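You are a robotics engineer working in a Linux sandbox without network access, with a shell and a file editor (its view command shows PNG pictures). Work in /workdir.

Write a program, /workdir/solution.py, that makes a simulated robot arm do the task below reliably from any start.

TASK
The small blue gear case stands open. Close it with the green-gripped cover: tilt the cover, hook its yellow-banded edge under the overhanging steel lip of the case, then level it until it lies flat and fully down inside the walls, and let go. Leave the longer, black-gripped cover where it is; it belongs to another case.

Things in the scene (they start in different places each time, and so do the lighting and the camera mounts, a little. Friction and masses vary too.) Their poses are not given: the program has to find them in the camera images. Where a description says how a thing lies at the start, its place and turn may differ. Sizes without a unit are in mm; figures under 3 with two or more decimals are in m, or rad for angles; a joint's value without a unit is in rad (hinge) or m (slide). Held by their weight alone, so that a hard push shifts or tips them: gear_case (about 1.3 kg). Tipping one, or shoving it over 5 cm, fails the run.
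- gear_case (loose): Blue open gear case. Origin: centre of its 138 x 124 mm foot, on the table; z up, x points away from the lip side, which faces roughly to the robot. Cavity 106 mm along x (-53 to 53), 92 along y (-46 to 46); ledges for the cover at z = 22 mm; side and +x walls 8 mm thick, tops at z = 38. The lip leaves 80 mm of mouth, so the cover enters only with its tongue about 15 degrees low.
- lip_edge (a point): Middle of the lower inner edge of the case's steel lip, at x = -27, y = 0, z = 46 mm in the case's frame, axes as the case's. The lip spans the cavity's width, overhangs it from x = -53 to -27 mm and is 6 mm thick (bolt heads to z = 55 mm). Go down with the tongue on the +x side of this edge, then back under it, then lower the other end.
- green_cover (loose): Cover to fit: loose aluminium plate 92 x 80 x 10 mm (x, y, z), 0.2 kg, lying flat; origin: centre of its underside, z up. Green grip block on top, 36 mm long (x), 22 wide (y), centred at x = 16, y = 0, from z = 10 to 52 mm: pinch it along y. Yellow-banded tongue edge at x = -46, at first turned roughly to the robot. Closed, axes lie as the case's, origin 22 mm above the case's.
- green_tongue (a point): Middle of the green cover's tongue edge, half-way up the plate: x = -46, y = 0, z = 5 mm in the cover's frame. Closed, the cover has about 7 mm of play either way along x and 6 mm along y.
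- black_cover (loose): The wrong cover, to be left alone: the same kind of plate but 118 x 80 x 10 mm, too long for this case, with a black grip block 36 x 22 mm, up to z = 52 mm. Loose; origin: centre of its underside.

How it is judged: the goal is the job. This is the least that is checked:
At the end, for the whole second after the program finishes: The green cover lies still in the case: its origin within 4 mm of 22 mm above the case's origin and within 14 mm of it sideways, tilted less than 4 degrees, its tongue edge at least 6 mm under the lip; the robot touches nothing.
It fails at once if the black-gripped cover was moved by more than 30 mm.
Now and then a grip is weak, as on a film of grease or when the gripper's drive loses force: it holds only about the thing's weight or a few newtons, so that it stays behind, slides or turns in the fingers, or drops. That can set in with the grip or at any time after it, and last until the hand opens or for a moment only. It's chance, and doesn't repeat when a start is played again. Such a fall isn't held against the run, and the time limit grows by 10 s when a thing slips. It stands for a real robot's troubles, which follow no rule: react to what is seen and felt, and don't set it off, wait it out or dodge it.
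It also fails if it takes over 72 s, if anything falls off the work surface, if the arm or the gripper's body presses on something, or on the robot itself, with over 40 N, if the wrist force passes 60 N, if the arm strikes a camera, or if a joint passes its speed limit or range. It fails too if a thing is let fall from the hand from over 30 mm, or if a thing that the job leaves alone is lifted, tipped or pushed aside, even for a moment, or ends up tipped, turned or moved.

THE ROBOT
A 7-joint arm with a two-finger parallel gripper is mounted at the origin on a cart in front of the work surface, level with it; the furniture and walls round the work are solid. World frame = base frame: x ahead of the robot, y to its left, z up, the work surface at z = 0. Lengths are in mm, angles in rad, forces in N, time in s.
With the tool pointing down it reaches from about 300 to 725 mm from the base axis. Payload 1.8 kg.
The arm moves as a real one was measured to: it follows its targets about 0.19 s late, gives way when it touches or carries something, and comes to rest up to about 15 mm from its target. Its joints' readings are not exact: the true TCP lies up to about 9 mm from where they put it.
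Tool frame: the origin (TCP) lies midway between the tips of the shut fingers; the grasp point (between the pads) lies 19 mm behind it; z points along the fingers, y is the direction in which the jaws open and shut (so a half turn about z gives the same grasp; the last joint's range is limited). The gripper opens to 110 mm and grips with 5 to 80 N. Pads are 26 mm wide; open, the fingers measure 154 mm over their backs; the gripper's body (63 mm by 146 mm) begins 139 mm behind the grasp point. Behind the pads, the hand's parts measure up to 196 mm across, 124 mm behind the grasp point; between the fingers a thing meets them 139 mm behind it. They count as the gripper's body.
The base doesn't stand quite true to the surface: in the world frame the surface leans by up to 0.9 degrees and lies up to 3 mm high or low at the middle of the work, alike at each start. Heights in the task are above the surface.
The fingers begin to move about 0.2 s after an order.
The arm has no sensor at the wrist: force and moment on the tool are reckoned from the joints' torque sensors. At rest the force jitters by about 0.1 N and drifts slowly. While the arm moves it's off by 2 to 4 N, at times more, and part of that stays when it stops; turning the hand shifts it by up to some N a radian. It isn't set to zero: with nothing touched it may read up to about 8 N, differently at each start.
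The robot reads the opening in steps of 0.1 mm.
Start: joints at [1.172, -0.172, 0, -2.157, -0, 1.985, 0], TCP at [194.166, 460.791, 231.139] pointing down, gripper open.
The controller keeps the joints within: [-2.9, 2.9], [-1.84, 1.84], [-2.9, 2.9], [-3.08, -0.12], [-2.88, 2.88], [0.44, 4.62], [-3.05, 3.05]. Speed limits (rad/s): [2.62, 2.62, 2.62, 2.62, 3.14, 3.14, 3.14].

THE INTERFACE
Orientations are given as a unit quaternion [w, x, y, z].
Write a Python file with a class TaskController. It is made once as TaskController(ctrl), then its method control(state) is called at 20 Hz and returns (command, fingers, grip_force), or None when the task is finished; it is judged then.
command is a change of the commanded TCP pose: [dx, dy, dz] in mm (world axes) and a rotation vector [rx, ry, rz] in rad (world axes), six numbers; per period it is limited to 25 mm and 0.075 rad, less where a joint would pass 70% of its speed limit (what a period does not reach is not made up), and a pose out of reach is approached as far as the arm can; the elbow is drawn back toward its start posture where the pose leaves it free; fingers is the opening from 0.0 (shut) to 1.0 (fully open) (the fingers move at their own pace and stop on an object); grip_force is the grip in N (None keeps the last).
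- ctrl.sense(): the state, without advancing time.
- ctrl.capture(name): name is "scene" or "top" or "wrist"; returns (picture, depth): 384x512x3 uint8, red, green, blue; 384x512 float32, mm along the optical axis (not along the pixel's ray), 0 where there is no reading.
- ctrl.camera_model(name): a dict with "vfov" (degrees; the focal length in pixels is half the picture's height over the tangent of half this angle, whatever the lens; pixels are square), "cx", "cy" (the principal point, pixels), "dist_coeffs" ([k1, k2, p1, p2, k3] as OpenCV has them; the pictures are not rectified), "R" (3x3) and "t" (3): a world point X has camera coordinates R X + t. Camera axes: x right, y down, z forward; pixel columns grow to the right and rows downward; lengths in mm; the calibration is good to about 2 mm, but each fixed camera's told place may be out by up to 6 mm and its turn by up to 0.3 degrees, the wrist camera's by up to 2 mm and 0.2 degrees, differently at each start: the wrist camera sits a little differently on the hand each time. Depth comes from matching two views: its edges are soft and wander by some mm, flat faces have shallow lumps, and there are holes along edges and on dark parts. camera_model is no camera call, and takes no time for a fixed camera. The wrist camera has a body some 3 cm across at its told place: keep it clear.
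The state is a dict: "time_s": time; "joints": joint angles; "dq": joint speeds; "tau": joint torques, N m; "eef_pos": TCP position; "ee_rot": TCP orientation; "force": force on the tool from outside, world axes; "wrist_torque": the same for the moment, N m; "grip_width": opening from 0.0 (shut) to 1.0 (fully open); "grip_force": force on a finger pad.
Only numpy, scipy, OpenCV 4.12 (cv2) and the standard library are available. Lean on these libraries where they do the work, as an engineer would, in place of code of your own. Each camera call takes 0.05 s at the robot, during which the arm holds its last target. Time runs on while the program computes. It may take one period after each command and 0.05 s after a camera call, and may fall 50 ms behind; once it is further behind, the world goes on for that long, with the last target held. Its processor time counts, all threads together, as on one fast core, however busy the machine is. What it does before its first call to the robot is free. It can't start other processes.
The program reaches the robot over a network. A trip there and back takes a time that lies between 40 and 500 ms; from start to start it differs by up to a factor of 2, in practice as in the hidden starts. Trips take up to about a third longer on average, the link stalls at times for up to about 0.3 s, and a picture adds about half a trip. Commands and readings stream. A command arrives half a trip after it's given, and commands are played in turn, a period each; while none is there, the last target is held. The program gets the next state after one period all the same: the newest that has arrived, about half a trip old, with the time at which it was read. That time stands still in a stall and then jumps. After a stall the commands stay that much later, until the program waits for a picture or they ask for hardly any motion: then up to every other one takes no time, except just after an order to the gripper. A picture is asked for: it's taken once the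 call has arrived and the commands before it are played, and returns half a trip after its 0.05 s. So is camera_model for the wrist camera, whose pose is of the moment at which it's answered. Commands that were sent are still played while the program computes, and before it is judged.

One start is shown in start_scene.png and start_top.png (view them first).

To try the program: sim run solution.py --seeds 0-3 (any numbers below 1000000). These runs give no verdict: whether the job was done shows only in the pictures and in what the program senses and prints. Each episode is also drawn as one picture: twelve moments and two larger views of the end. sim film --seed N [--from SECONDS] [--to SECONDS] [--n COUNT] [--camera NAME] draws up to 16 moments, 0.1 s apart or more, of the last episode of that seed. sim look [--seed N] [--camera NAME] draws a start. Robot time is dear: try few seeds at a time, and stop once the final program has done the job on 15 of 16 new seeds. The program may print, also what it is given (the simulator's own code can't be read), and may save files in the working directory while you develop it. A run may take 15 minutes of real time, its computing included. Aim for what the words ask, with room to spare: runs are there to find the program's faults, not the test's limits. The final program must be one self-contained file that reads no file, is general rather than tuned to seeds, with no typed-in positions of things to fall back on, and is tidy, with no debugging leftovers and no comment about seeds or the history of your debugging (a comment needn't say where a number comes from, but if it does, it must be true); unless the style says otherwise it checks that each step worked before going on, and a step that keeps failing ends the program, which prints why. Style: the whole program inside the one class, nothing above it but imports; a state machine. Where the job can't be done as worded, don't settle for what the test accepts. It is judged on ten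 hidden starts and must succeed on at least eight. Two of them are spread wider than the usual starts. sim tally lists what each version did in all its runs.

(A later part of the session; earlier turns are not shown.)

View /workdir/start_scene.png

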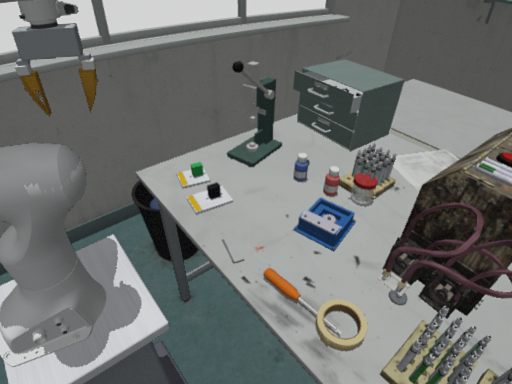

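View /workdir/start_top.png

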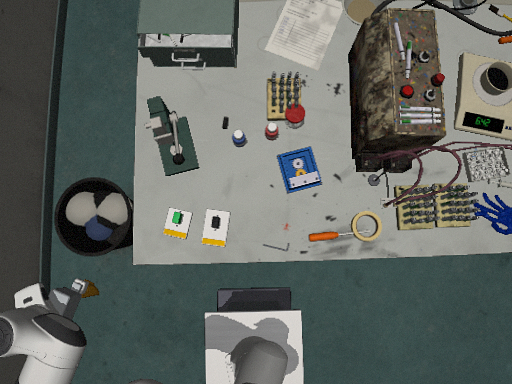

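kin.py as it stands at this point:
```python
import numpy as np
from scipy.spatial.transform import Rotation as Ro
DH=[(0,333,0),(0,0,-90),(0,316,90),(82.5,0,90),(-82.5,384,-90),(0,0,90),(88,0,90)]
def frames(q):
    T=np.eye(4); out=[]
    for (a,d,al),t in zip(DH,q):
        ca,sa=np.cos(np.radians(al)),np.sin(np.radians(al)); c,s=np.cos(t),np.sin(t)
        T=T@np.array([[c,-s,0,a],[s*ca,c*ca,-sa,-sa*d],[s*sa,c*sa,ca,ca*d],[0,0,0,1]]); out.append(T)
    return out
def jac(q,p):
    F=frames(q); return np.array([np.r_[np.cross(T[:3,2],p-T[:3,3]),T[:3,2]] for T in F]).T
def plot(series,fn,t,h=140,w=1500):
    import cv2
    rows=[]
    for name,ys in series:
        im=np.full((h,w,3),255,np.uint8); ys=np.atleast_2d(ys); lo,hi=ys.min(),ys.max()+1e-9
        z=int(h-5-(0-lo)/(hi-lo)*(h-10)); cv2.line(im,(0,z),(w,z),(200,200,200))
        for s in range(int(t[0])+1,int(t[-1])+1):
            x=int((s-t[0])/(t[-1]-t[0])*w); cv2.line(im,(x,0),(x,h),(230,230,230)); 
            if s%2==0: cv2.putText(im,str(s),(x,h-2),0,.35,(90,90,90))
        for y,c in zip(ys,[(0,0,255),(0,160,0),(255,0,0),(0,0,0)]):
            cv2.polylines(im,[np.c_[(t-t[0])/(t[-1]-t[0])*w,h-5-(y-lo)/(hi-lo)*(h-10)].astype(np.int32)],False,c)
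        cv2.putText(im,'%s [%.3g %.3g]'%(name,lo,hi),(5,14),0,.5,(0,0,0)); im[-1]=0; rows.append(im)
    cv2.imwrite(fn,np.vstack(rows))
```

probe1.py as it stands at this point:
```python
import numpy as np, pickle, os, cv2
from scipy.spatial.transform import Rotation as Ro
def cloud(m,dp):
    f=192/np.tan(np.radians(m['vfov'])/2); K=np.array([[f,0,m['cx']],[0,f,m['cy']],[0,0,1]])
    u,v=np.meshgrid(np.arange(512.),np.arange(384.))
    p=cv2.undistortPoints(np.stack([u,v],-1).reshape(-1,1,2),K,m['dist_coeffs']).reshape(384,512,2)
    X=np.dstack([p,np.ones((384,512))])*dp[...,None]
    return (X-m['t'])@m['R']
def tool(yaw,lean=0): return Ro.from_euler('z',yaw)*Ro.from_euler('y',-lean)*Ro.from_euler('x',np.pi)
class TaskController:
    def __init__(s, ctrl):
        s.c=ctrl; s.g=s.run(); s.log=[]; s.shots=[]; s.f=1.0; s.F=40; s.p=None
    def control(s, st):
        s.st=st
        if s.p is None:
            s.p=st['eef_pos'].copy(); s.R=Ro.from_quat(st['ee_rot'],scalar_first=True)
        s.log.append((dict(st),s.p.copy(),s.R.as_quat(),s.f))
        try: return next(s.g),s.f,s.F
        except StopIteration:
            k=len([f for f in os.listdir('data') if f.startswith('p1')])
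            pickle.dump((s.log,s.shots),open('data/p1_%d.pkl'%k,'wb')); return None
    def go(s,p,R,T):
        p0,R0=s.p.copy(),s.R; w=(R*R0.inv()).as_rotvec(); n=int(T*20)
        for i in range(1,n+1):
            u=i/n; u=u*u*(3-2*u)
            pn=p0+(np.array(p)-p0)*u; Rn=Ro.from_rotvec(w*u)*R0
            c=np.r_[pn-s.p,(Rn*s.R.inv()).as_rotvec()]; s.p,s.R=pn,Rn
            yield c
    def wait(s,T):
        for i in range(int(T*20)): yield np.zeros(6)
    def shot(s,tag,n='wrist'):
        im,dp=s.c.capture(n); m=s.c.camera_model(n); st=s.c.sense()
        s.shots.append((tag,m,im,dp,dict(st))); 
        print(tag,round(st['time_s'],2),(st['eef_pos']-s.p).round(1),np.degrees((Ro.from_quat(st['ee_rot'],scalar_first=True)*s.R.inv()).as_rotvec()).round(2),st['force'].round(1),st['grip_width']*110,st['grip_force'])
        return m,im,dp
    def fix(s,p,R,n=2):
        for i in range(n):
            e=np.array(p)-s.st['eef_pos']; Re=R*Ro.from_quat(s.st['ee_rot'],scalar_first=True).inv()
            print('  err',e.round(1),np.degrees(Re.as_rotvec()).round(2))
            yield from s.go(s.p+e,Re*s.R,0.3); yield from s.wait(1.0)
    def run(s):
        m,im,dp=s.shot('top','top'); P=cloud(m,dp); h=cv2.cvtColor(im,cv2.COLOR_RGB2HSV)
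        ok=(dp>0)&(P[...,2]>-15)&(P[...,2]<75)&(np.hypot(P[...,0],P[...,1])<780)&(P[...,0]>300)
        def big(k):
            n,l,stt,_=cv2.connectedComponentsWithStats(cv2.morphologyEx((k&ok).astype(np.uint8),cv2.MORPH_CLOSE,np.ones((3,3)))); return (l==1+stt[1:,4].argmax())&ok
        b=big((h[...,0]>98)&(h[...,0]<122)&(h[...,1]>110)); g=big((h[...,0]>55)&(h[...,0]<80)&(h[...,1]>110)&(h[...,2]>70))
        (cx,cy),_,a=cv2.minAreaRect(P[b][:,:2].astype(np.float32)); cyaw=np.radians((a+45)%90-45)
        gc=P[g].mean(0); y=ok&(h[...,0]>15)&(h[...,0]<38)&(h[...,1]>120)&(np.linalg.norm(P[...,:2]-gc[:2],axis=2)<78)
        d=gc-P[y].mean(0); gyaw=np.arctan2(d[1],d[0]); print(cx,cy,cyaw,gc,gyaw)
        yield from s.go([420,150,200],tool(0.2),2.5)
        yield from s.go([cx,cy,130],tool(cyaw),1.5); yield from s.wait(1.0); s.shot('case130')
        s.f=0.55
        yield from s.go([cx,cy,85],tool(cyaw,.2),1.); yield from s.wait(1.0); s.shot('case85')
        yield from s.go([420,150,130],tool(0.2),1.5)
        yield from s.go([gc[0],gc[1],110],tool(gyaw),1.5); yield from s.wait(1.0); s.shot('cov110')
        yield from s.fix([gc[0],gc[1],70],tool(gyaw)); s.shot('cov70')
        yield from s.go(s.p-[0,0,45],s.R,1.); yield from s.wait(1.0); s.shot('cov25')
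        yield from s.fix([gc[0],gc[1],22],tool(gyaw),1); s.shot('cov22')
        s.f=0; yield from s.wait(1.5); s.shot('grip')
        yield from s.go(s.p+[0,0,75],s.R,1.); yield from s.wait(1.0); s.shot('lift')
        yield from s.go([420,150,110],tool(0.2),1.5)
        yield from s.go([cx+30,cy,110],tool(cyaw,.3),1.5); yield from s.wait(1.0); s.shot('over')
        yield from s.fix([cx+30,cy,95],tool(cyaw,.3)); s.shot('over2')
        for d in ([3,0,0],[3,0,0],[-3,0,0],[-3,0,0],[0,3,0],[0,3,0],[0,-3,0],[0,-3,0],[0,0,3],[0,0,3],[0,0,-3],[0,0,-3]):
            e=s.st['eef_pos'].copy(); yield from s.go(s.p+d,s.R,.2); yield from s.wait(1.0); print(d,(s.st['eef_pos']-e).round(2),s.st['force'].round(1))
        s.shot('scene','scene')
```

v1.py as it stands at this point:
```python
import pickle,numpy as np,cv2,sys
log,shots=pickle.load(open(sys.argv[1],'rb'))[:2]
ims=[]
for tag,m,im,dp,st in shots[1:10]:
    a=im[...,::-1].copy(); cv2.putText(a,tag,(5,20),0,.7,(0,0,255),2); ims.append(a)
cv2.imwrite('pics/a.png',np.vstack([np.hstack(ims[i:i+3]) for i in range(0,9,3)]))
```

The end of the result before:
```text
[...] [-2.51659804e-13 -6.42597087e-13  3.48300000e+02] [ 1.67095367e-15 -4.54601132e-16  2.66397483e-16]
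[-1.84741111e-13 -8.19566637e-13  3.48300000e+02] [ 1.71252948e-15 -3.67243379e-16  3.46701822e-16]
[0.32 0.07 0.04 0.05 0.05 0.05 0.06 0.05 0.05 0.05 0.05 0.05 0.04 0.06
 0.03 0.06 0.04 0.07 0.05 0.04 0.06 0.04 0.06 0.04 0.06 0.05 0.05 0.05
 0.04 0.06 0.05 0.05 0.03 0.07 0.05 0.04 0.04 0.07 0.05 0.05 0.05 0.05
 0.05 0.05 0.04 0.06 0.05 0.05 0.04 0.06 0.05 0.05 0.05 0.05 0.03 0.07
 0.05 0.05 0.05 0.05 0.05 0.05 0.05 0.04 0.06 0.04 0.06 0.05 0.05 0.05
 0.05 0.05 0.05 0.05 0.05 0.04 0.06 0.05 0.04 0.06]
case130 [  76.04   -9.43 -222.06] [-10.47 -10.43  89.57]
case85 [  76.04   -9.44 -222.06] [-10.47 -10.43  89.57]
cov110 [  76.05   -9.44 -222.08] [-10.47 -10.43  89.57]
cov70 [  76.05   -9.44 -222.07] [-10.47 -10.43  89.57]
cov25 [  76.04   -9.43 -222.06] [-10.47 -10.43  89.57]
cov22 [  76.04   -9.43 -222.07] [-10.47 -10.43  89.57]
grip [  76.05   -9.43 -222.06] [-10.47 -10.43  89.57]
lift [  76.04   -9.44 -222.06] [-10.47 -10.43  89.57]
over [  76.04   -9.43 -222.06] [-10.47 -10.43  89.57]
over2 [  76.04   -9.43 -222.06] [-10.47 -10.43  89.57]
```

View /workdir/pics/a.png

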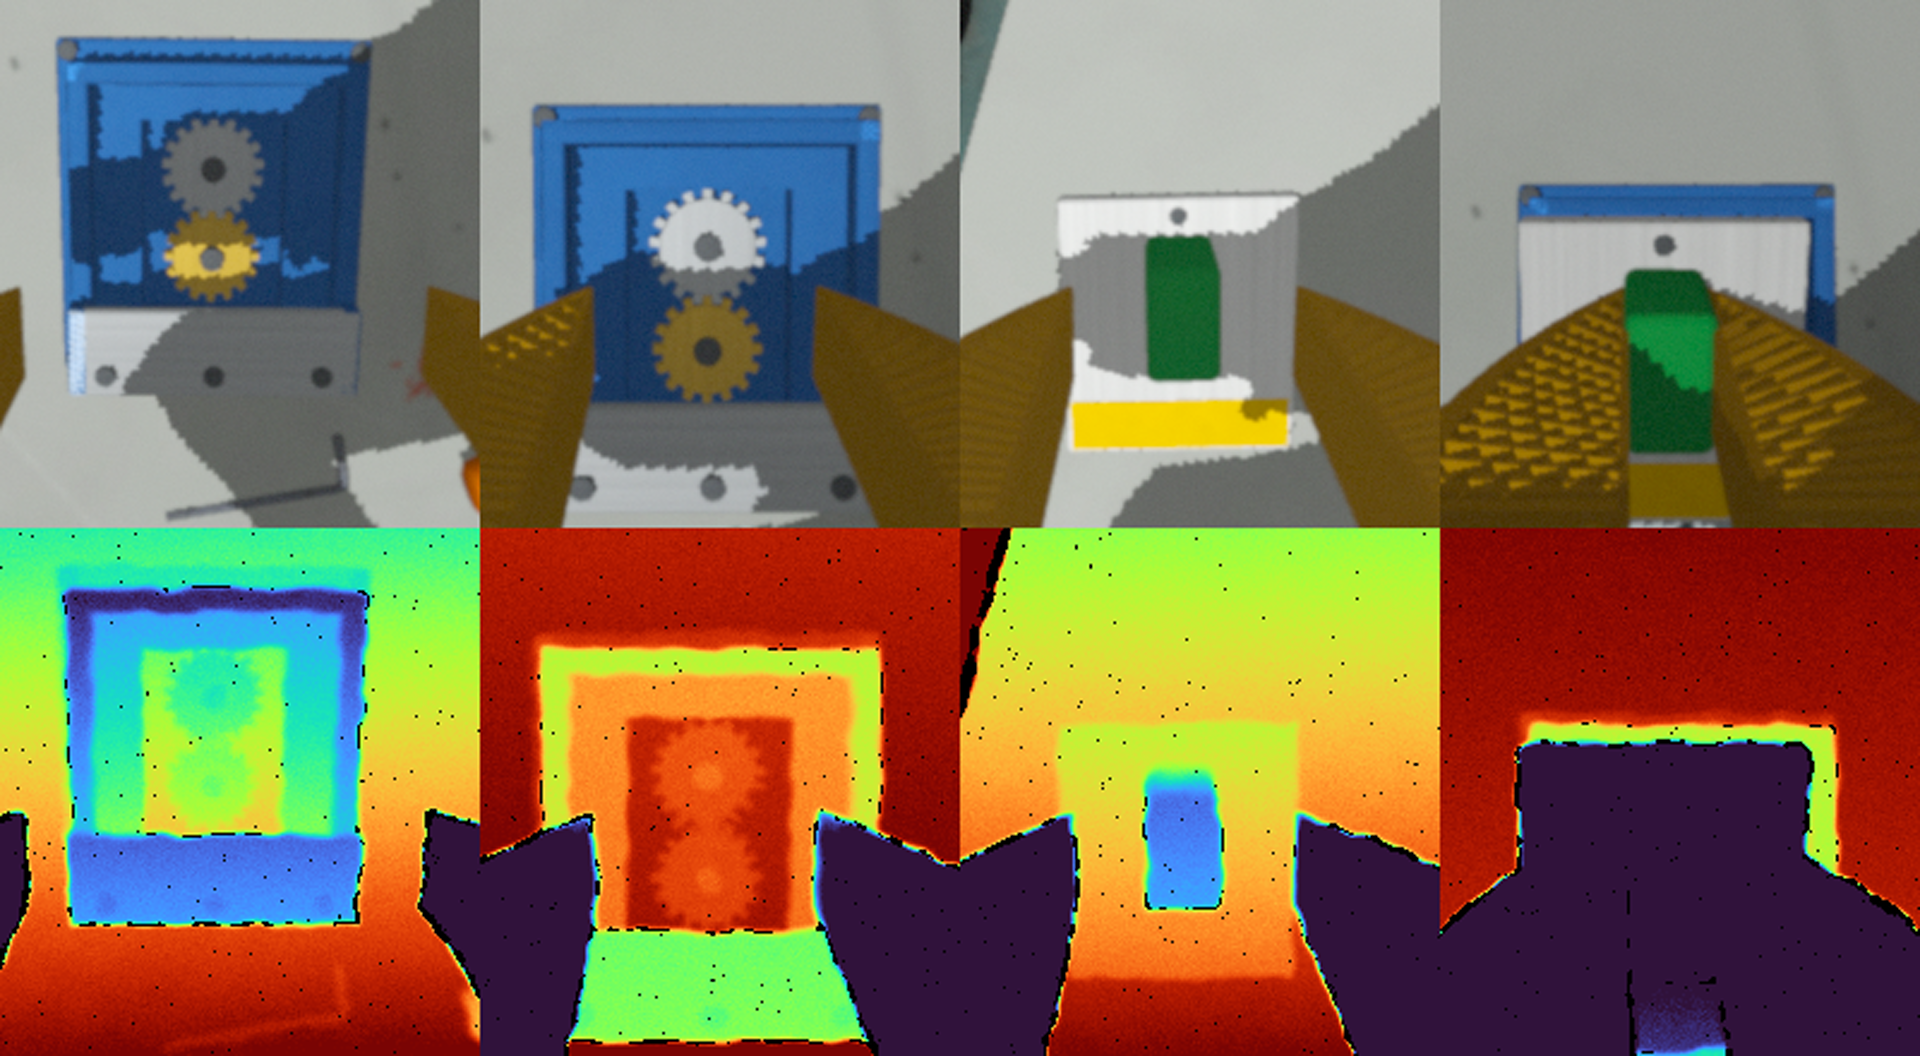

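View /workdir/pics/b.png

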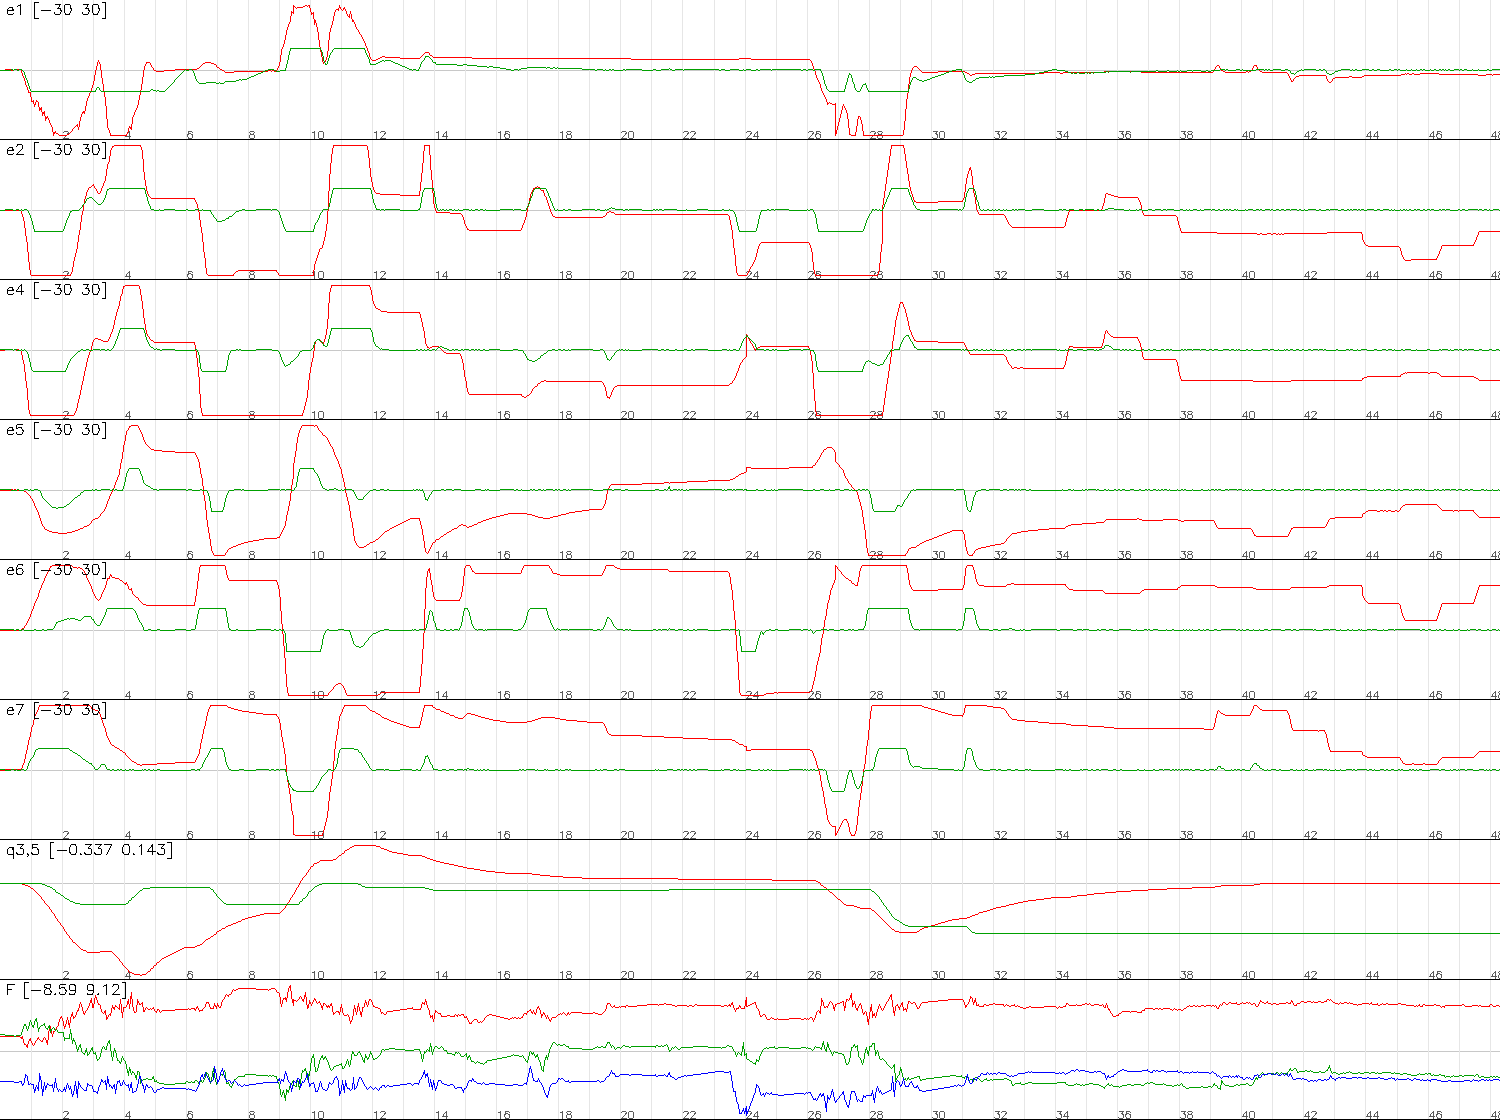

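```bash
cd /workdir; cat > v3.py <<'E'
import pickle,sys
from kin import *
log,shots=pickle.load(open(sys.argv[1],'rb'))
t=np.array([l[0]['time_s'] for l in log])
E=[];D=[];TT=[]
Kq=np.diag([40,30,50,25,35,25,10.])
out={400:[],750:[]}
for k,(st,p,q,f) in enumerate(log):
    _,p,q,_=log[max(k-6,0)]
    e=np.r_[(p-st['eef_pos'])/1000,(Ro.from_quat(q)*Ro.from_quat(st['ee_rot'],scalar_first=True).inv()).as_rotvec()]
    J=jac(st['joints'],st['eef_pos']); J[:3]/=1000
    eq=np.linalg.pinv(J)@e
    Jf=jac(st['joints'],frames(st['joints'])[-1]@np.array([0,0,107,1.])[:4][:4] [:4] if 0 else (frames(st['joints'])[-1]@np.array([0,0,107,1.]))[:3]); Jf[:3]/=1000
    for kx in out:
        K=Kq+Jf.T@np.diag([kx]*3+[15]*3)@Jf; out[kx].append(K@eq)
    D.append(st['dq'])
D=np.array(D)
plot([('t%d'%(j+1),[np.clip(np.array(out[400])[:,j],-3,3),np.clip(D[:,j]*20,-1,1),np.clip(np.array(out[750])[:,j],-3,3)]) for j in range(7)],'pics/b.png',t,h=170)
E
python3 v3.py data/p1_0.pkl
```

View /workdir/pics/b.png

View /workdir/pics/film_2_0.png

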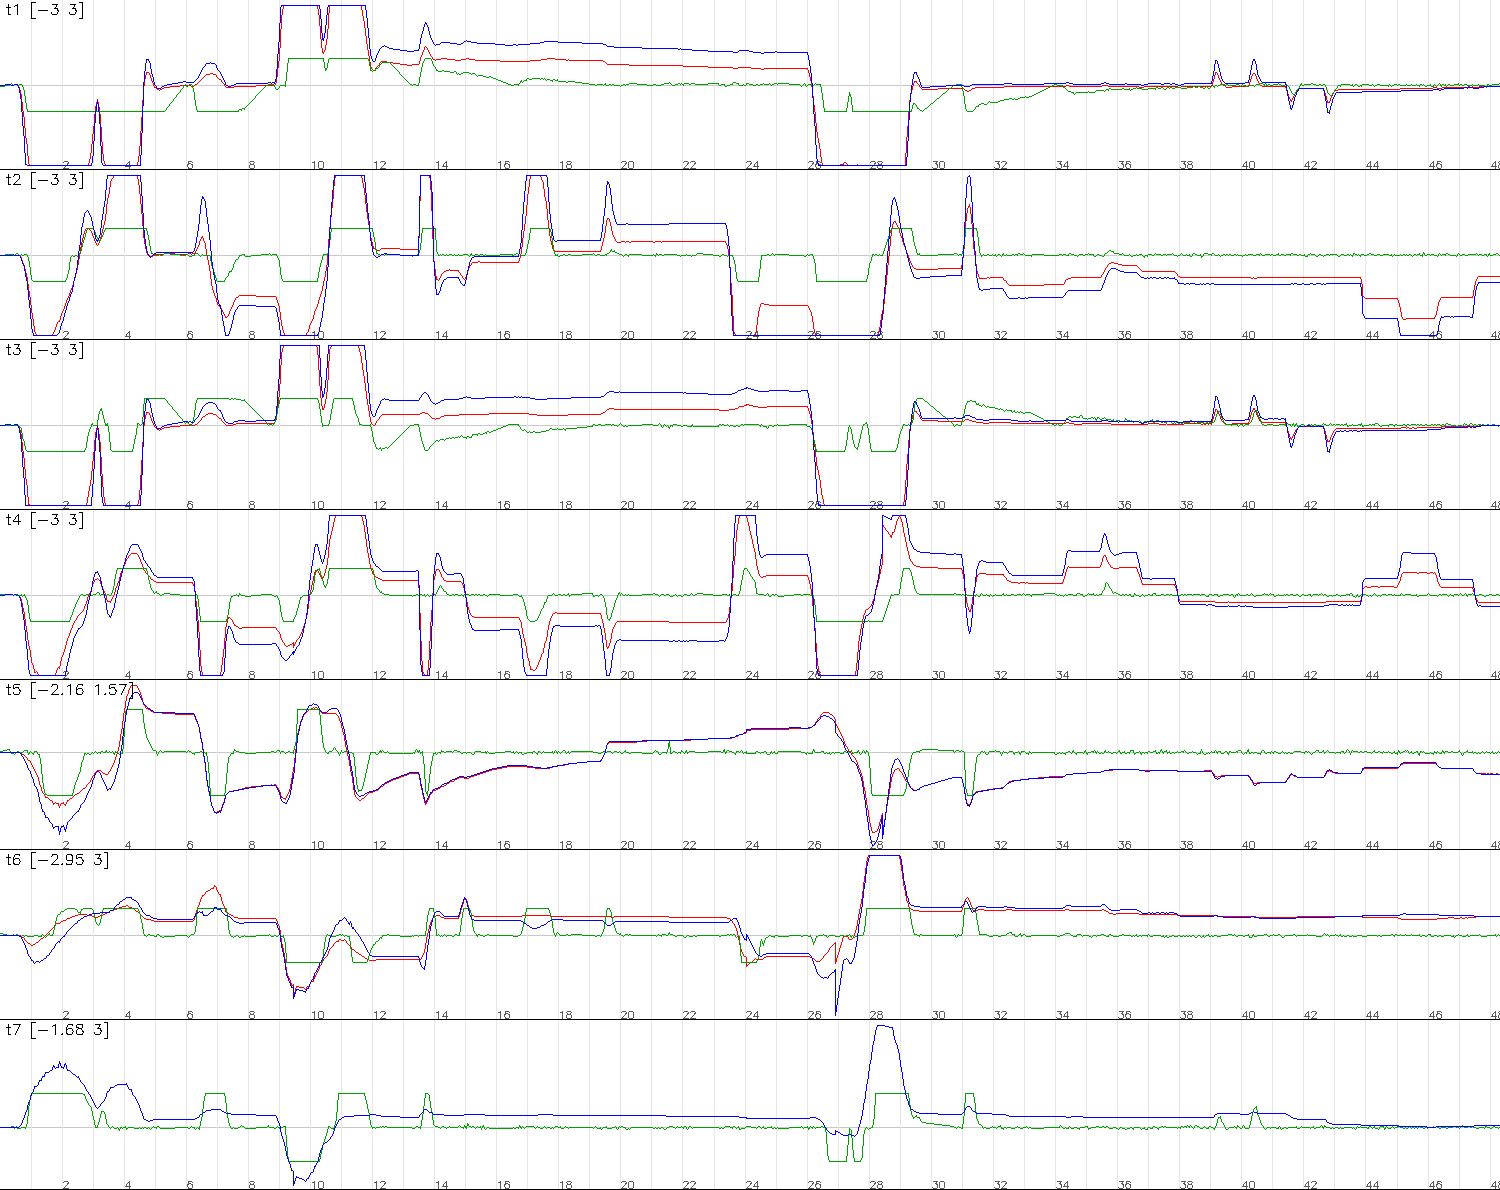

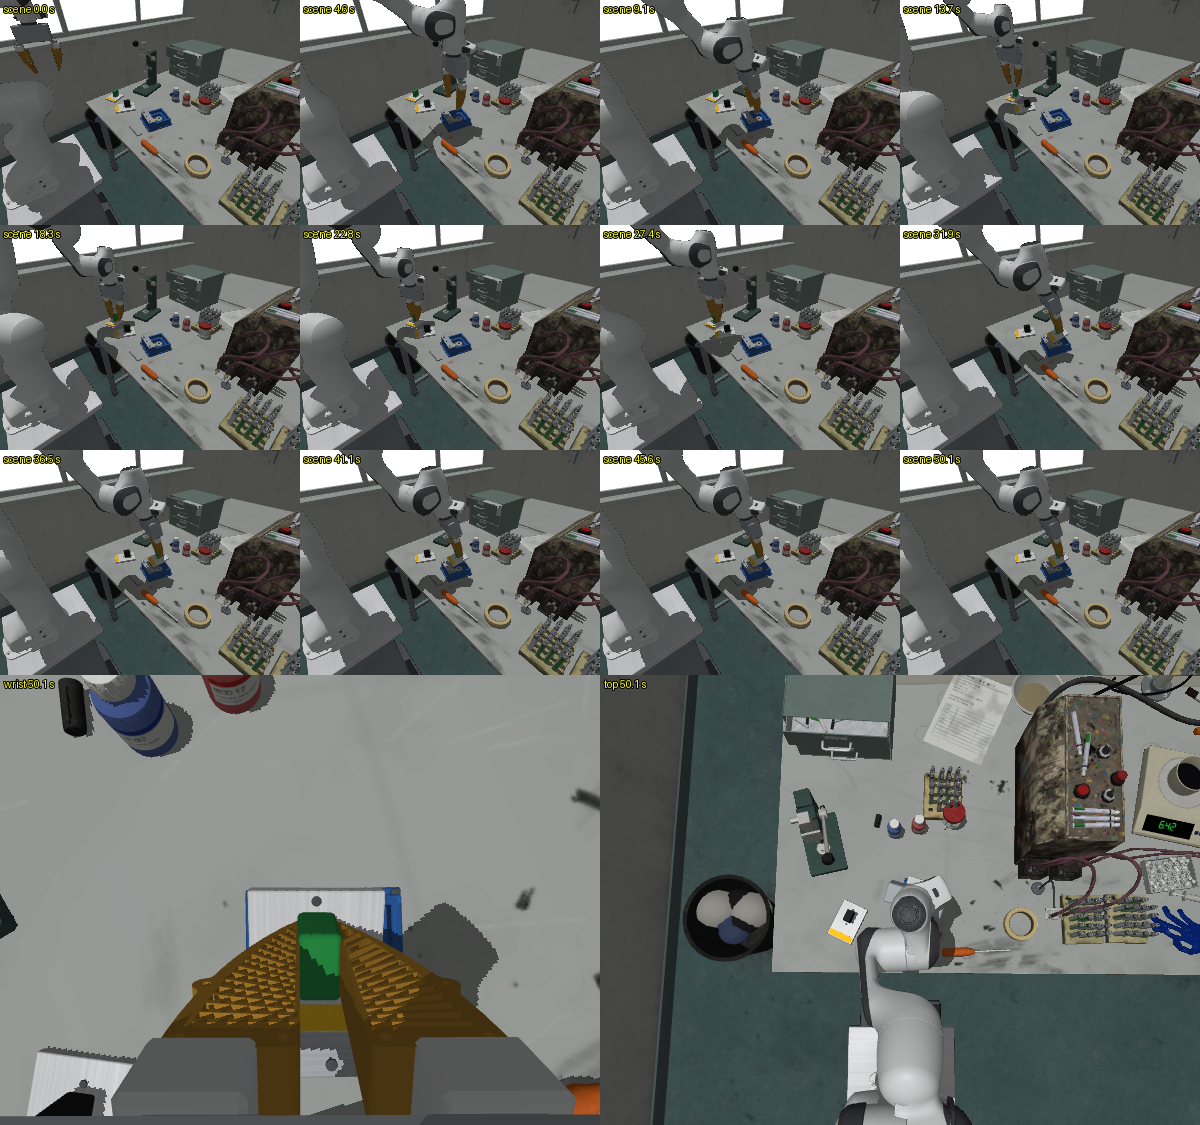

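```bash
cd /workdir; cat > probe2.py <<'E'
exec(open('probe1.py').read().split("    def run(s):")[0])
def run(s):
    rng=np.random.default_rng(1)
    s.shot('top','top'); s.shot('scene','scene')
    yield from s.go([420,150,200],tool(0.2),2.5)
    for c in ([450,0,170],[600,-100,170]):
        yield from s.go(c,tool(0,.15),1.5); yield from s.wait(1); s.shot('w')
        for i in range(11):
            yield from s.go(c+rng.uniform(-22,22,3),Ro.from_rotvec(rng.uniform(-.07,.07,3)*[.5,2,1])*tool(0,.15),1.6); yield from s.wait(.8)
        s.shot('w')
TaskController.run=run
E
sed -i 's/^exec.*//' probe2.py; (python3 -c "print(open('probe1.py').read().split('    def run(s):')[0])"; cat probe2.py) > p2.py; sim run p2.py --seeds 9; ls data
cat > v4.py <<'E'
import pickle,sys
from kin import *
from scipy.optimize import least_squares
log,shots=pickle.load(open(sys.argv[1],'rb'))
t=np.array([l[0]['time_s'] for l in log])
def build(lag):
    EQ=[];JF=[];D=[]
    for k,(st,p,q,f) in enumerate(log):
        _,p,q,_=log[max(k-lag,0)]
        e=np.r_[(p-st['eef_pos'])/1000,(Ro.from_quat(q)*Ro.from_quat(st['ee_rot'],scalar_first=True).inv()).as_rotvec()]
        J=jac(st['joints'],st['eef_pos']); J[:3]/=1000
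        Jf=jac(st['joints'],(frames(st['joints'])[-1]@np.array([0,0,107,1.]))[:3]); Jf[:3]/=1000
        EQ.append(np.linalg.pinv(J)@e); JF.append(Jf); D.append(st['dq'])
    return map(np.array,(EQ,JF,D))
Kq=np.array([40,30,50,25,35,25,10.])
for lag in (6,8,9,10):
  EQ,JF,D=build(lag)
  slow=(np.abs(D).max(1)<.3)&(t>5)
  for kx,kr in ((0,0),(200,15),(400,15),(750,15),(400,0),(400,40),(1500,15)):
    K=np.diag(Kq)+np.einsum('nij,i,nik->njk',JF,np.array([kx]*3+[kr]*3,float),JF)
    tau=np.einsum('njk,nk->nj',K,EQ); KD=np.einsum('njk,nk->nj',K,D)
    o=[]
    for j in range(7):
        k=slow&(np.abs(D[:,j])>.012)
        A=np.c_[np.sign(D[k,j]),np.ones(k.sum()),D[k,j],KD[k,j]]; c=np.linalg.lstsq(A,tau[k,j],rcond=None)[0]
        o.append('%.2f %+.2f (%.2f)'%(c[0],c[1],np.std(A@c-tau[k,j])/abs(c[0])))
    print(lag,kx,kr,' | '.join(o))
E
python3 v4.py data/p1_1.pkl; python3 v3.py data/p1_1.pkl
```

View /workdir/pics/b.png

```text
seed 9: ran (65.24 s)
  peaks (forces smoothed over 0.04 s; joint_speed as a share of its limit): {'wrist_N': 0.73, 'joint_speed': 0.16}
  printed:
    top 0.28 [ 0. -0. -0.] [-0.  0. -0.] [-1.2 -0.8 -0.8] 109.94823529411764 0.0
    scene 0.71 [ 0. -0. -0.] [-0.  0. -0.] [-1.4 -0.7 -0.9] 109.94823529411764 0.0
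    w 6.39 [ 2.2 -3.9 -0.3] [-0.94  1.13 -0.45] [-3.8 -2.5 -2.9] 109.94823529411764 0.0
    w 33.49 [-1.7  1.5  1.1] [0.44 0.35 0.67] [-3.5 -2.6 -2.6] 109.94823529411764 0.0
    w 36.74 [-5.3 -2.1 -0.3] [-0.75  0.7  -0.46] [-5.5 -2.3 -2.1] 109.94823529411764 0.0
    w 63.83 [ 3.9 -2.1 -2.4] [-0.57  1.18 -0.36] [-4.5 -2.7 -1.6] 109.94823529411764 0.0
seed 9 drawn, picture: /workdir/pics/film_3_9.png
1 run
p0_0.pkl
p1_0.pkl
p1_1.pkl
6 0 0 0.14 +0.17 (1.24) | 0.49 -0.37 (0.37) | 0.17 -0.23 (1.61) | 0.53 -0.26 (0.34) | 0.55 -0.08 (0.41) | 0.67 -0.06 (0.13) | 0.15 +0.03 (0.32)
6 200 15 0.21 +0.20 (0.84) | 0.81 -0.56 (0.33) | 0.28 -0.29 (1.06) | 0.60 -0.30 (0.26) | 0.72 +0.06 (0.31) | 0.86 -0.10 (0.09) | 0.31 +0.06 (0.14)
6 400 15 0.41 +0.24 (0.53) | 0.95 -0.71 (0.31) | 0.37 -0.35 (0.89) | 0.87 -0.35 (0.23) | 0.71 +0.06 (0.32) | 0.79 -0.13 (0.07) | 0.31 +0.06 (0.14)
6 750 15 0.78 +0.33 (0.41) | 1.25 -0.98 (0.38) | 0.53 -0.44 (0.84) | 1.32 -0.44 (0.25) | 0.71 +0.02 (0.33) | 0.68 -0.19 (0.13) | 0.31 +0.06 (0.14)
6 400 0 0.48 +0.24 (0.45) | 0.81 -0.68 (0.40) | 0.26 -0.29 (1.33) | 1.07 -0.36 (0.23) | 0.57 -0.06 (0.37) | 0.54 -0.13 (0.11) | 0.15 +0.03 (0.32)
6 400 40 0.30 +0.25 (0.87) | 1.26 -0.79 (0.37) | 0.48 -0.40 (0.78) | 0.50 -0.33 (0.52) | 1.05 -0.02 (0.27) | 1.22 -0.14 (0.11) | 0.57 +0.12 (0.21)
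6 1500 15 1.57 +0.51 (0.36) | 1.91 -1.56 (0.50) | 0.86 -0.64 (0.91) | 2.29 -0.63 (0.27) | 0.74 -0.10 (0.33) | 0.44 -0.31 (0.53) | 0.31 +0.06 (0.14)
8 0 0 0.10 +0.15 (1.45) | 0.49 -0.37 (0.21) | 0.13 -0.18 (1.87) | 0.50 -0.26 (0.33) | 0.55 -0.05 (0.35) | 0.67 -0.06 (0.14) | 0.16 +0.02 (0.31)
8 200 15 0.19 +0.19 (0.83) | 0.80 -0.56 (0.21) | 0.25 -0.25 (1.02) | 0.58 -0.30 (0.15) | 0.71 +0.05 (0.27) | 0.85 -0.10 (0.11) | 0.32 +0.06 (0.13)
8 400 15 0.38 +0.24 (0.48) | 0.95 -0.72 (0.17) | 0.32 -0.30 (0.88) | 0.84 -0.35 (0.10) | 0.71 +0.06 (0.28) | 0.79 -0.13 (0.09) | 0.32 +0.06 (0.13)
8 750 15 0.73 +0.34 (0.34) | 1.23 -0.99 (0.24) | 0.44 -0.39 (0.89) | 1.28 -0.45 (0.13) | 0.71 +0.02 (0.28) | 0.67 -0.19 (0.12) | 0.32 +0.06 (0.13)
8 400 0 0.46 +0.24 (0.40) | 0.80 -0.69 (0.25) | 0.20 -0.25 (1.50) | 1.04 -0.36 (0.14) | 0.56 -0.03 (0.32) | 0.53 -0.13 (0.12) | 0.16 +0.02 (0.31)
8 400 40 0.25 +0.24 (0.87) | 1.25 -0.78 (0.28) | 0.44 -0.36 (0.78) | 0.48 -0.34 (0.43) | 1.04 -0.02 (0.23) | 1.21 -0.14 (0.14) | 0.58 +0.12 (0.19)
8 1500 15 1.48 +0.54 (0.29) | 1.86 -1.59 (0.37) | 0.68 -0.56 (1.01) | 2.22 -0.64 (0.18) | 0.74 -0.08 (0.29) | 0.41 -0.31 (0.42) | 0.32 +0.06 (0.13)
9 0 0 0.08 +0.14 (1.65) | 0.48 -0.37 (0.21) | 0.10 -0.15 (2.14) | 0.48 -0.26 (0.37) | 0.53 -0.02 (0.34) | 0.66 -0.06 (0.16) | 0.16 +0.02 (0.32)
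9 200 15 0.18 +0.18 (0.82) | 0.80 -0.56 (0.21) | 0.23 -0.23 (1.03) | 0.56 -0.30 (0.17) | 0.70 +0.06 (0.26) | 0.84 -0.10 (0.14) | 0.32 +0.06 (0.15)
9 400 15 0.38 +0.24 (0.47) | 0.94 -0.71 (0.17) | 0.30 -0.28 (0.91) | 0.82 -0.36 (0.12) | 0.69 +0.06 (0.26) | 0.77 -0.13 (0.12) | 0.32 +0.06 (0.15)
9 750 15 0.72 +0.33 (0.34) | 1.22 -0.99 (0.23) | 0.39 -0.36 (0.97) | 1.25 -0.45 (0.15) | 0.70 +0.03 (0.27) | 0.66 -0.18 (0.14) | 0.32 +0.06 (0.15)
9 400 0 0.45 +0.24 (0.39) | 0.80 -0.69 (0.24) | 0.17 -0.22 (1.71) | 1.02 -0.37 (0.18) | 0.55 -0.01 (0.31) | 0.52 -0.13 (0.14) | 0.16 +0.02 (0.32)
9 400 40 0.24 +0.23 (0.89) | 1.24 -0.77 (0.28) | 0.41 -0.33 (0.81) | 0.47 -0.34 (0.43) | 1.01 -0.00 (0.22) | 1.20 -0.14 (0.16) | 0.58 +0.12 (0.20)
9 1500 15 1.45 +0.54 (0.29) | 1.83 -1.60 (0.35) | 0.57 -0.51 (1.17) | 2.16 -0.65 (0.20) | 0.72 -0.06 (0.27) | 0.40 -0.31 (0.41) | 0.32 +0.06 (0.15)
10 0 0 0.06 +0.12 (1.96) | 0.48 -0.37 (0.24) | 0.07 -0.13 (2.67) | 0.46 -0.26 (0.42) | 0.51 +0.01 (0.32) | 0.65 -0.06 (0.19) | 0.16 +0.02 (0.33)
10 200 15 0.18 +0.17 (0.80) | 0.79 -0.56 (0.24) | 0.21 -0.21 (1.07) | 0.55 -0.31 (0.21) | 0.67 +0.08 (0.25) | 0.82 -0.09 (0.17) | 0.32 +0.06 (0.17)
10 400 15 0.38 +0.23 (0.44) | 0.93 -0.71 (0.20) | 0.27 -0.26 (0.98) | 0.79 -0.36 (0.17) | 0.67 +0.08 (0.25) | 0.76 -0.12 (0.15) | 0.32 +0.06 (0.17)
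10 750 15 0.72 +0.32 (0.32) | 1.21 -0.99 (0.25) | 0.33 -0.33 (1.10) | 1.21 -0.45 (0.19) | 0.67 +0.04 (0.26) | 0.64 -0.18 (0.16) | 0.32 +0.06 (0.17)
10 400 0 0.45 +0.23 (0.38) | 0.79 -0.69 (0.25) | 0.14 -0.20 (2.04) | 0.98 -0.37 (0.22) | 0.53 +0.02 (0.29) | 0.51 -0.12 (0.16) | 0.16 +0.02 (0.33)
10 400 40 0.24 +0.22 (0.89) | 1.23 -0.76 (0.30) | 0.38 -0.31 (0.89) | 0.46 -0.34 (0.44) | 0.97 +0.02 (0.22) | 1.17 -0.13 (0.19) | 0.58 +0.12 (0.22)
10 1500 15 1.45 +0.53 (0.28) | 1.81 -1.60 (0.36) | 0.47 -0.47 (1.41) | 2.09 -0.66 (0.23) | 0.70 -0.03 (0.26) | 0.39 -0.30 (0.44) | 0.32 +0.06 (0.17)
```

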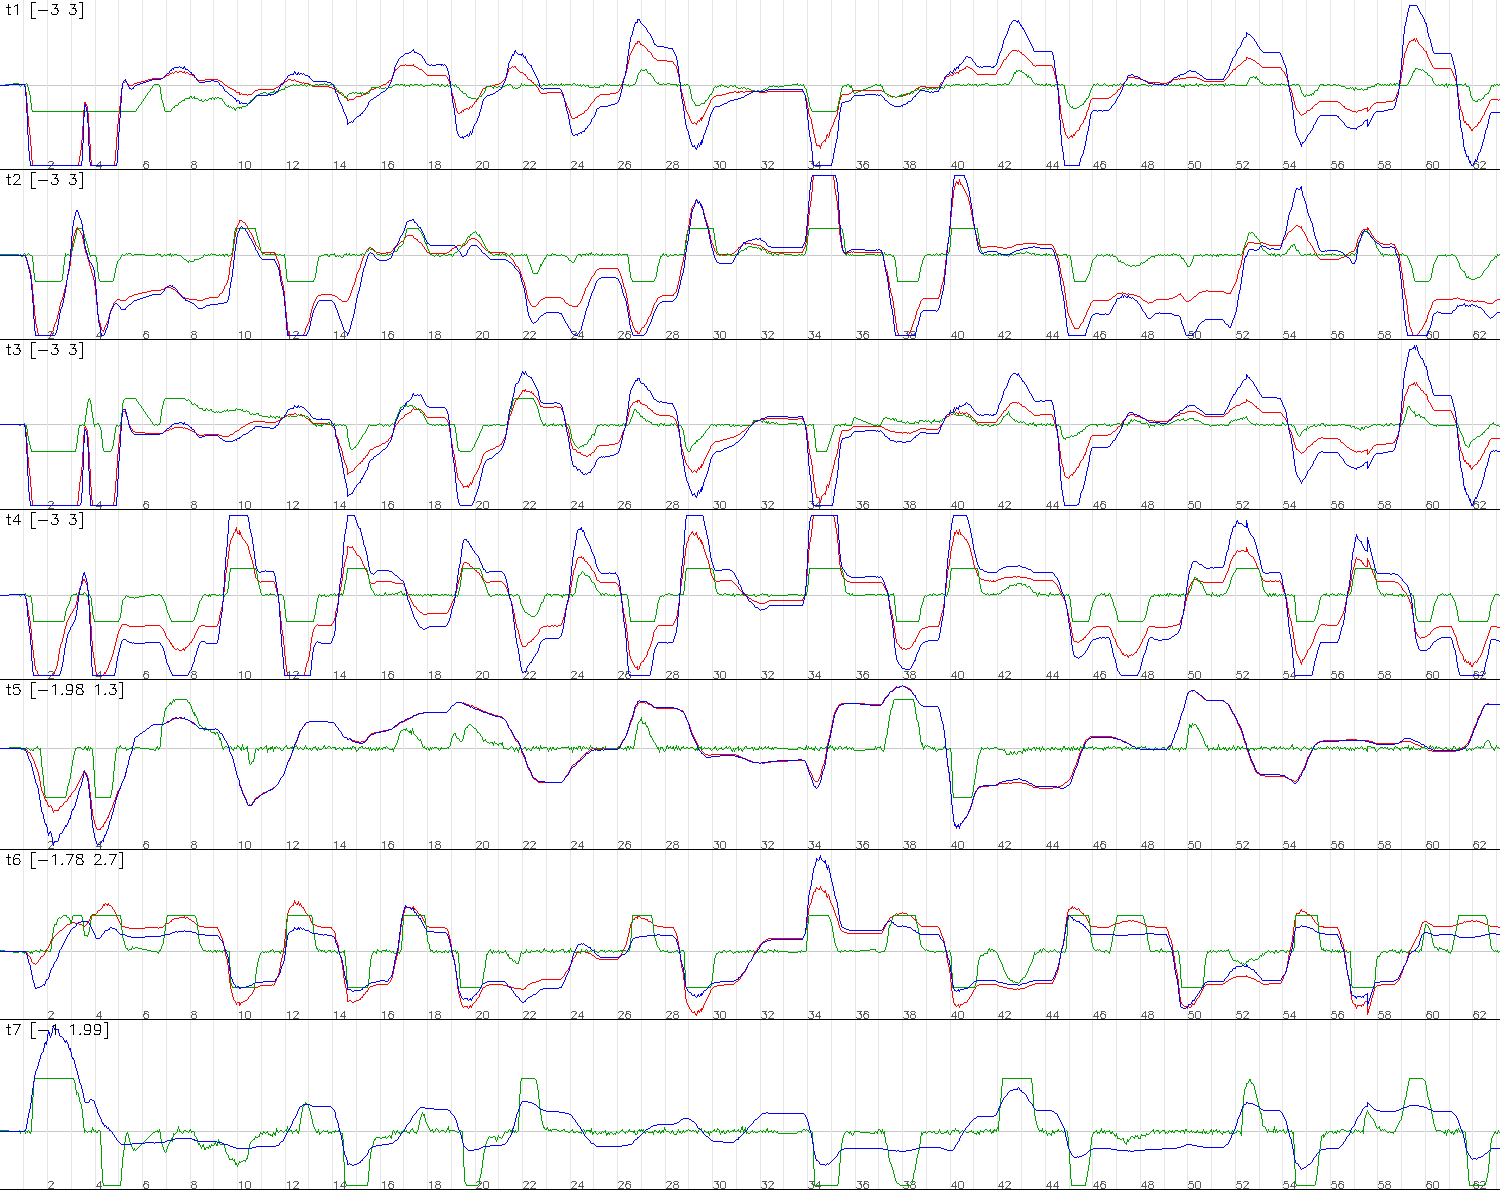

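```bash
cd /workdir; cat > v5.py <<'E'
import pickle,numpy as np,cv2
from probe1 import cloud
log,shots=pickle.load(open('data/p1_0.pkl','rb'))
def ortho(m,im,c,yaw,z,S=4,H=90):
    f=192/np.tan(np.radians(m['vfov'])/2); K=np.array([[f,0,m['cx']],[0,f,m['cy']],[0,0,1]])
    a=(H*S-np.arange(2*H*S))/S; Y,X=np.meshgrid(a,a)
    W=np.dstack([c[0]+X*np.cos(yaw)-Y*np.sin(yaw),c[1]+X*np.sin(yaw)+Y*np.cos(yaw),X*0+z]).reshape(-1,3)
    uv=cv2.projectPoints(W,cv2.Rodrigues(m['R'])[0],m['t'],K,m['dist_coeffs'])[0].reshape(2*H*S,2*H*S,2).astype(np.float32)
    o=cv2.remap(im[...,::-1].copy(),uv,None,cv2.INTER_CUBIC)
    for k in range(0,2*H+1,10):
        cv2.line(o,(k*S,0),(k*S,8),(0,0,255)); cv2.line(o,(0,k*S),(8,k*S),(0,0,255)); cv2.putText(o,str(H-k),(10,k*S+4),0,.35,(0,0,255)); cv2.putText(o,str(H-k),(k*S-8,20),0,.35,(0,0,255))
    return o
out=[]
for k,c,yaw,z in ((1,(525.4,-47.4),-.289,52),(4,(483,313),.322,10)):
    tag,m,im,dp,st=shots[k]; P=cloud(m,dp); d=P[...,:2]-c
    x=d@[np.cos(yaw),np.sin(yaw)]; y=d@[-np.sin(yaw),np.cos(yaw)]; ok=(dp>200)
    t=ok&(np.abs(x)<130)&(np.abs(y)<70)&(x>78); z0=np.median(P[t,2]); print(tag,'table',z0,P[t,2].std())
    print('x prof',[(a,round(float(np.median(P[s,2])-z0),1)) for a in range(-80,80,3) if (s:=ok&(np.abs(x-a)<1)&(np.abs(y-(15 if k==1 else 0))<5)).any()])
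    print('y prof',[(a,round(float(np.median(P[s,2])-z0),1)) for a in range(-75,76,3) if (s:=ok&(np.abs(y-a)<1)&(np.abs(x-20)<8)).any()])
    out.append(ortho(m,im,c,yaw,z+z0))
cv2.imwrite('pics/a.png',np.hstack(out))
h=cv2.cvtColor(shots[9][2],cv2.COLOR_RGB2HSV); print(h[288,275],h[260,230],h[260,320],h[240,275],h[210,275],h[172,275])
E
python3 v5.py
```

View /workdir/pics/a.png

```text
case130 table 7.97794576558875 0.8702460277599884
x prof [(-80, 3.4), (-77, 9.0), (-71, 21.8), (-62, 37.8), (-59, 43.8), (-56, 49.2), (-53, 50.6), (-50, 50.4), (-47, 50.5), (-44, 50.6), (-41, 50.5), (-38, 50.8), (-35, 50.6), (-32, 18.8), (-29, 49.5), (-26, 42.9), (-23, 5.2), (-20, 5.4), (-17, 6.1), (-14, 5.5), (-11, 5.8), (-8, 5.1), (-5, 5.1), (-2, 4.8), (1, 4.5), (4, 4.8), (7, 5.3), (10, 5.4), (13, 5.1), (16, 5.6), (19, 6.8), (22, 6.1), (25, 6.6), (28, 5.8), (31, 5.8), (34, 5.6), (37, 5.3), (40, 8.9), (43, 20.2), (46, 21.0), (49, 21.1), (52, 21.2), (55, 24.8), (58, 36.9), (61, 37.9), (64, 29.8), (67, 6.4), (70, 5.5), (73, 2.4), (76, -0.2), (79, -0.1)]
y prof [(-75, 0.1), (-72, 0.7), (-69, 4.8), (-66, 13.2), (-63, 25.5), (-60, 33.6), (-57, 37.4), (-54, 37.1), (-51, 22.1), (-48, 21.8), (-45, 21.3), (-42, 21.2), (-39, 21.6), (-36, 21.0), (-33, 6.8), (-30, 5.5), (-27, 6.5), (-24, 10.0), (-21, 13.6), (-18, 14.6), (-15, 14.5), (-12, 14.5), (-9, 16.3), (-6, 16.5), (-3, 15.0), (0, 14.5), (3, 14.2), (6, 13.7), (9, 12.7), (12, 8.5), (15, 5.5), (18, 5.2), (21, 9.5), (24, 20.8), (27, 21.0), (30, 21.0), (33, 21.0), (36, 21.2), (39, 27.1), (42, 36.7), (45, 36.6), (48, 30.4), (51, 20.0), (54, 5.3), (57, 1.0), (60, -1.1), (63, -1.2), (66, -1.3), (69, -1.1), (72, -0.9), (75, -1.2)]
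cov70 table 11.263788107231111 3.157862588082679
x prof [(-80, -2.6), (-77, -2.9), (-74, -3.1), (-71, -2.7), (-68, -2.9), (-65, -2.9), (-62, -2.4), (-59, -2.6), (-56, -2.2), (-53, -2.4), (-50, -0.6), (-47, 3.6), (-44, 7.3), (-41, 8.2), (-38, 8.2), (-35, 8.5), (-32, 8.4), (-29, 8.0), (-26, 8.1), (-23, 7.6), (-20, 8.5), (-14, 18.5), (-8, 32.9), (-5, 37.4), (-2, 46.0), (1, 49.9), (4, 50.4), (7, 50.1), (10, 50.6), (13, 50.6), (16, 50.6), (19, 50.7), (22, 51.0), (25, 50.9), (28, 50.9), (31, 50.4), (34, 33.2), (37, 8.9), (40, 9.2), (43, 9.9), (46, 7.0), (49, -0.7), (52, -1.0), (55, -0.7), (58, -1.2), (61, -0.7), (64, -0.7), (67, -0.5), (70, -0.6), (73, -0.3), (76, -0.2), (79, -0.5)]
y prof [(-75, -0.9), (-72, -0.9), (-69, -0.7), (-66, -0.9), (-63, -1.3), (-60, -1.0), (-57, -1.1), (-54, -1.1), (-51, -1.0), (-48, -1.1), (-45, -0.1), (-42, 5.9), (-39, 9.2), (-36, 9.1), (-33, 9.1), (-30, 74.1), (-27, 8.8), (-24, 9.0), (-21, 8.8), (-18, 8.5), (-15, 12.3), (-12, 39.8), (-9, 50.3), (-6, 50.7), (-3, 51.0), (0, 50.9), (3, 50.9), (6, 50.8), (9, 45.6), (12, 9.2), (15, 8.8), (18, 8.8), (21, 8.4), (24, 8.4), (27, 8.4), (30, 71.8), (33, 9.5), (36, 8.9), (39, 5.2), (42, -0.7), (45, -1.3), (48, -1.4), (51, -1.4), (54, -1.5), (57, -1.7), (60, -1.6), (63, -1.7), (66, -1.3), (69, -1.8), (72, -2.1), (75, -1.8)]
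[ 24 255 111] [ 20 216 112] [ 20 218 109] [ 72 246 137] [ 71 255  76] [107 184 140]
```

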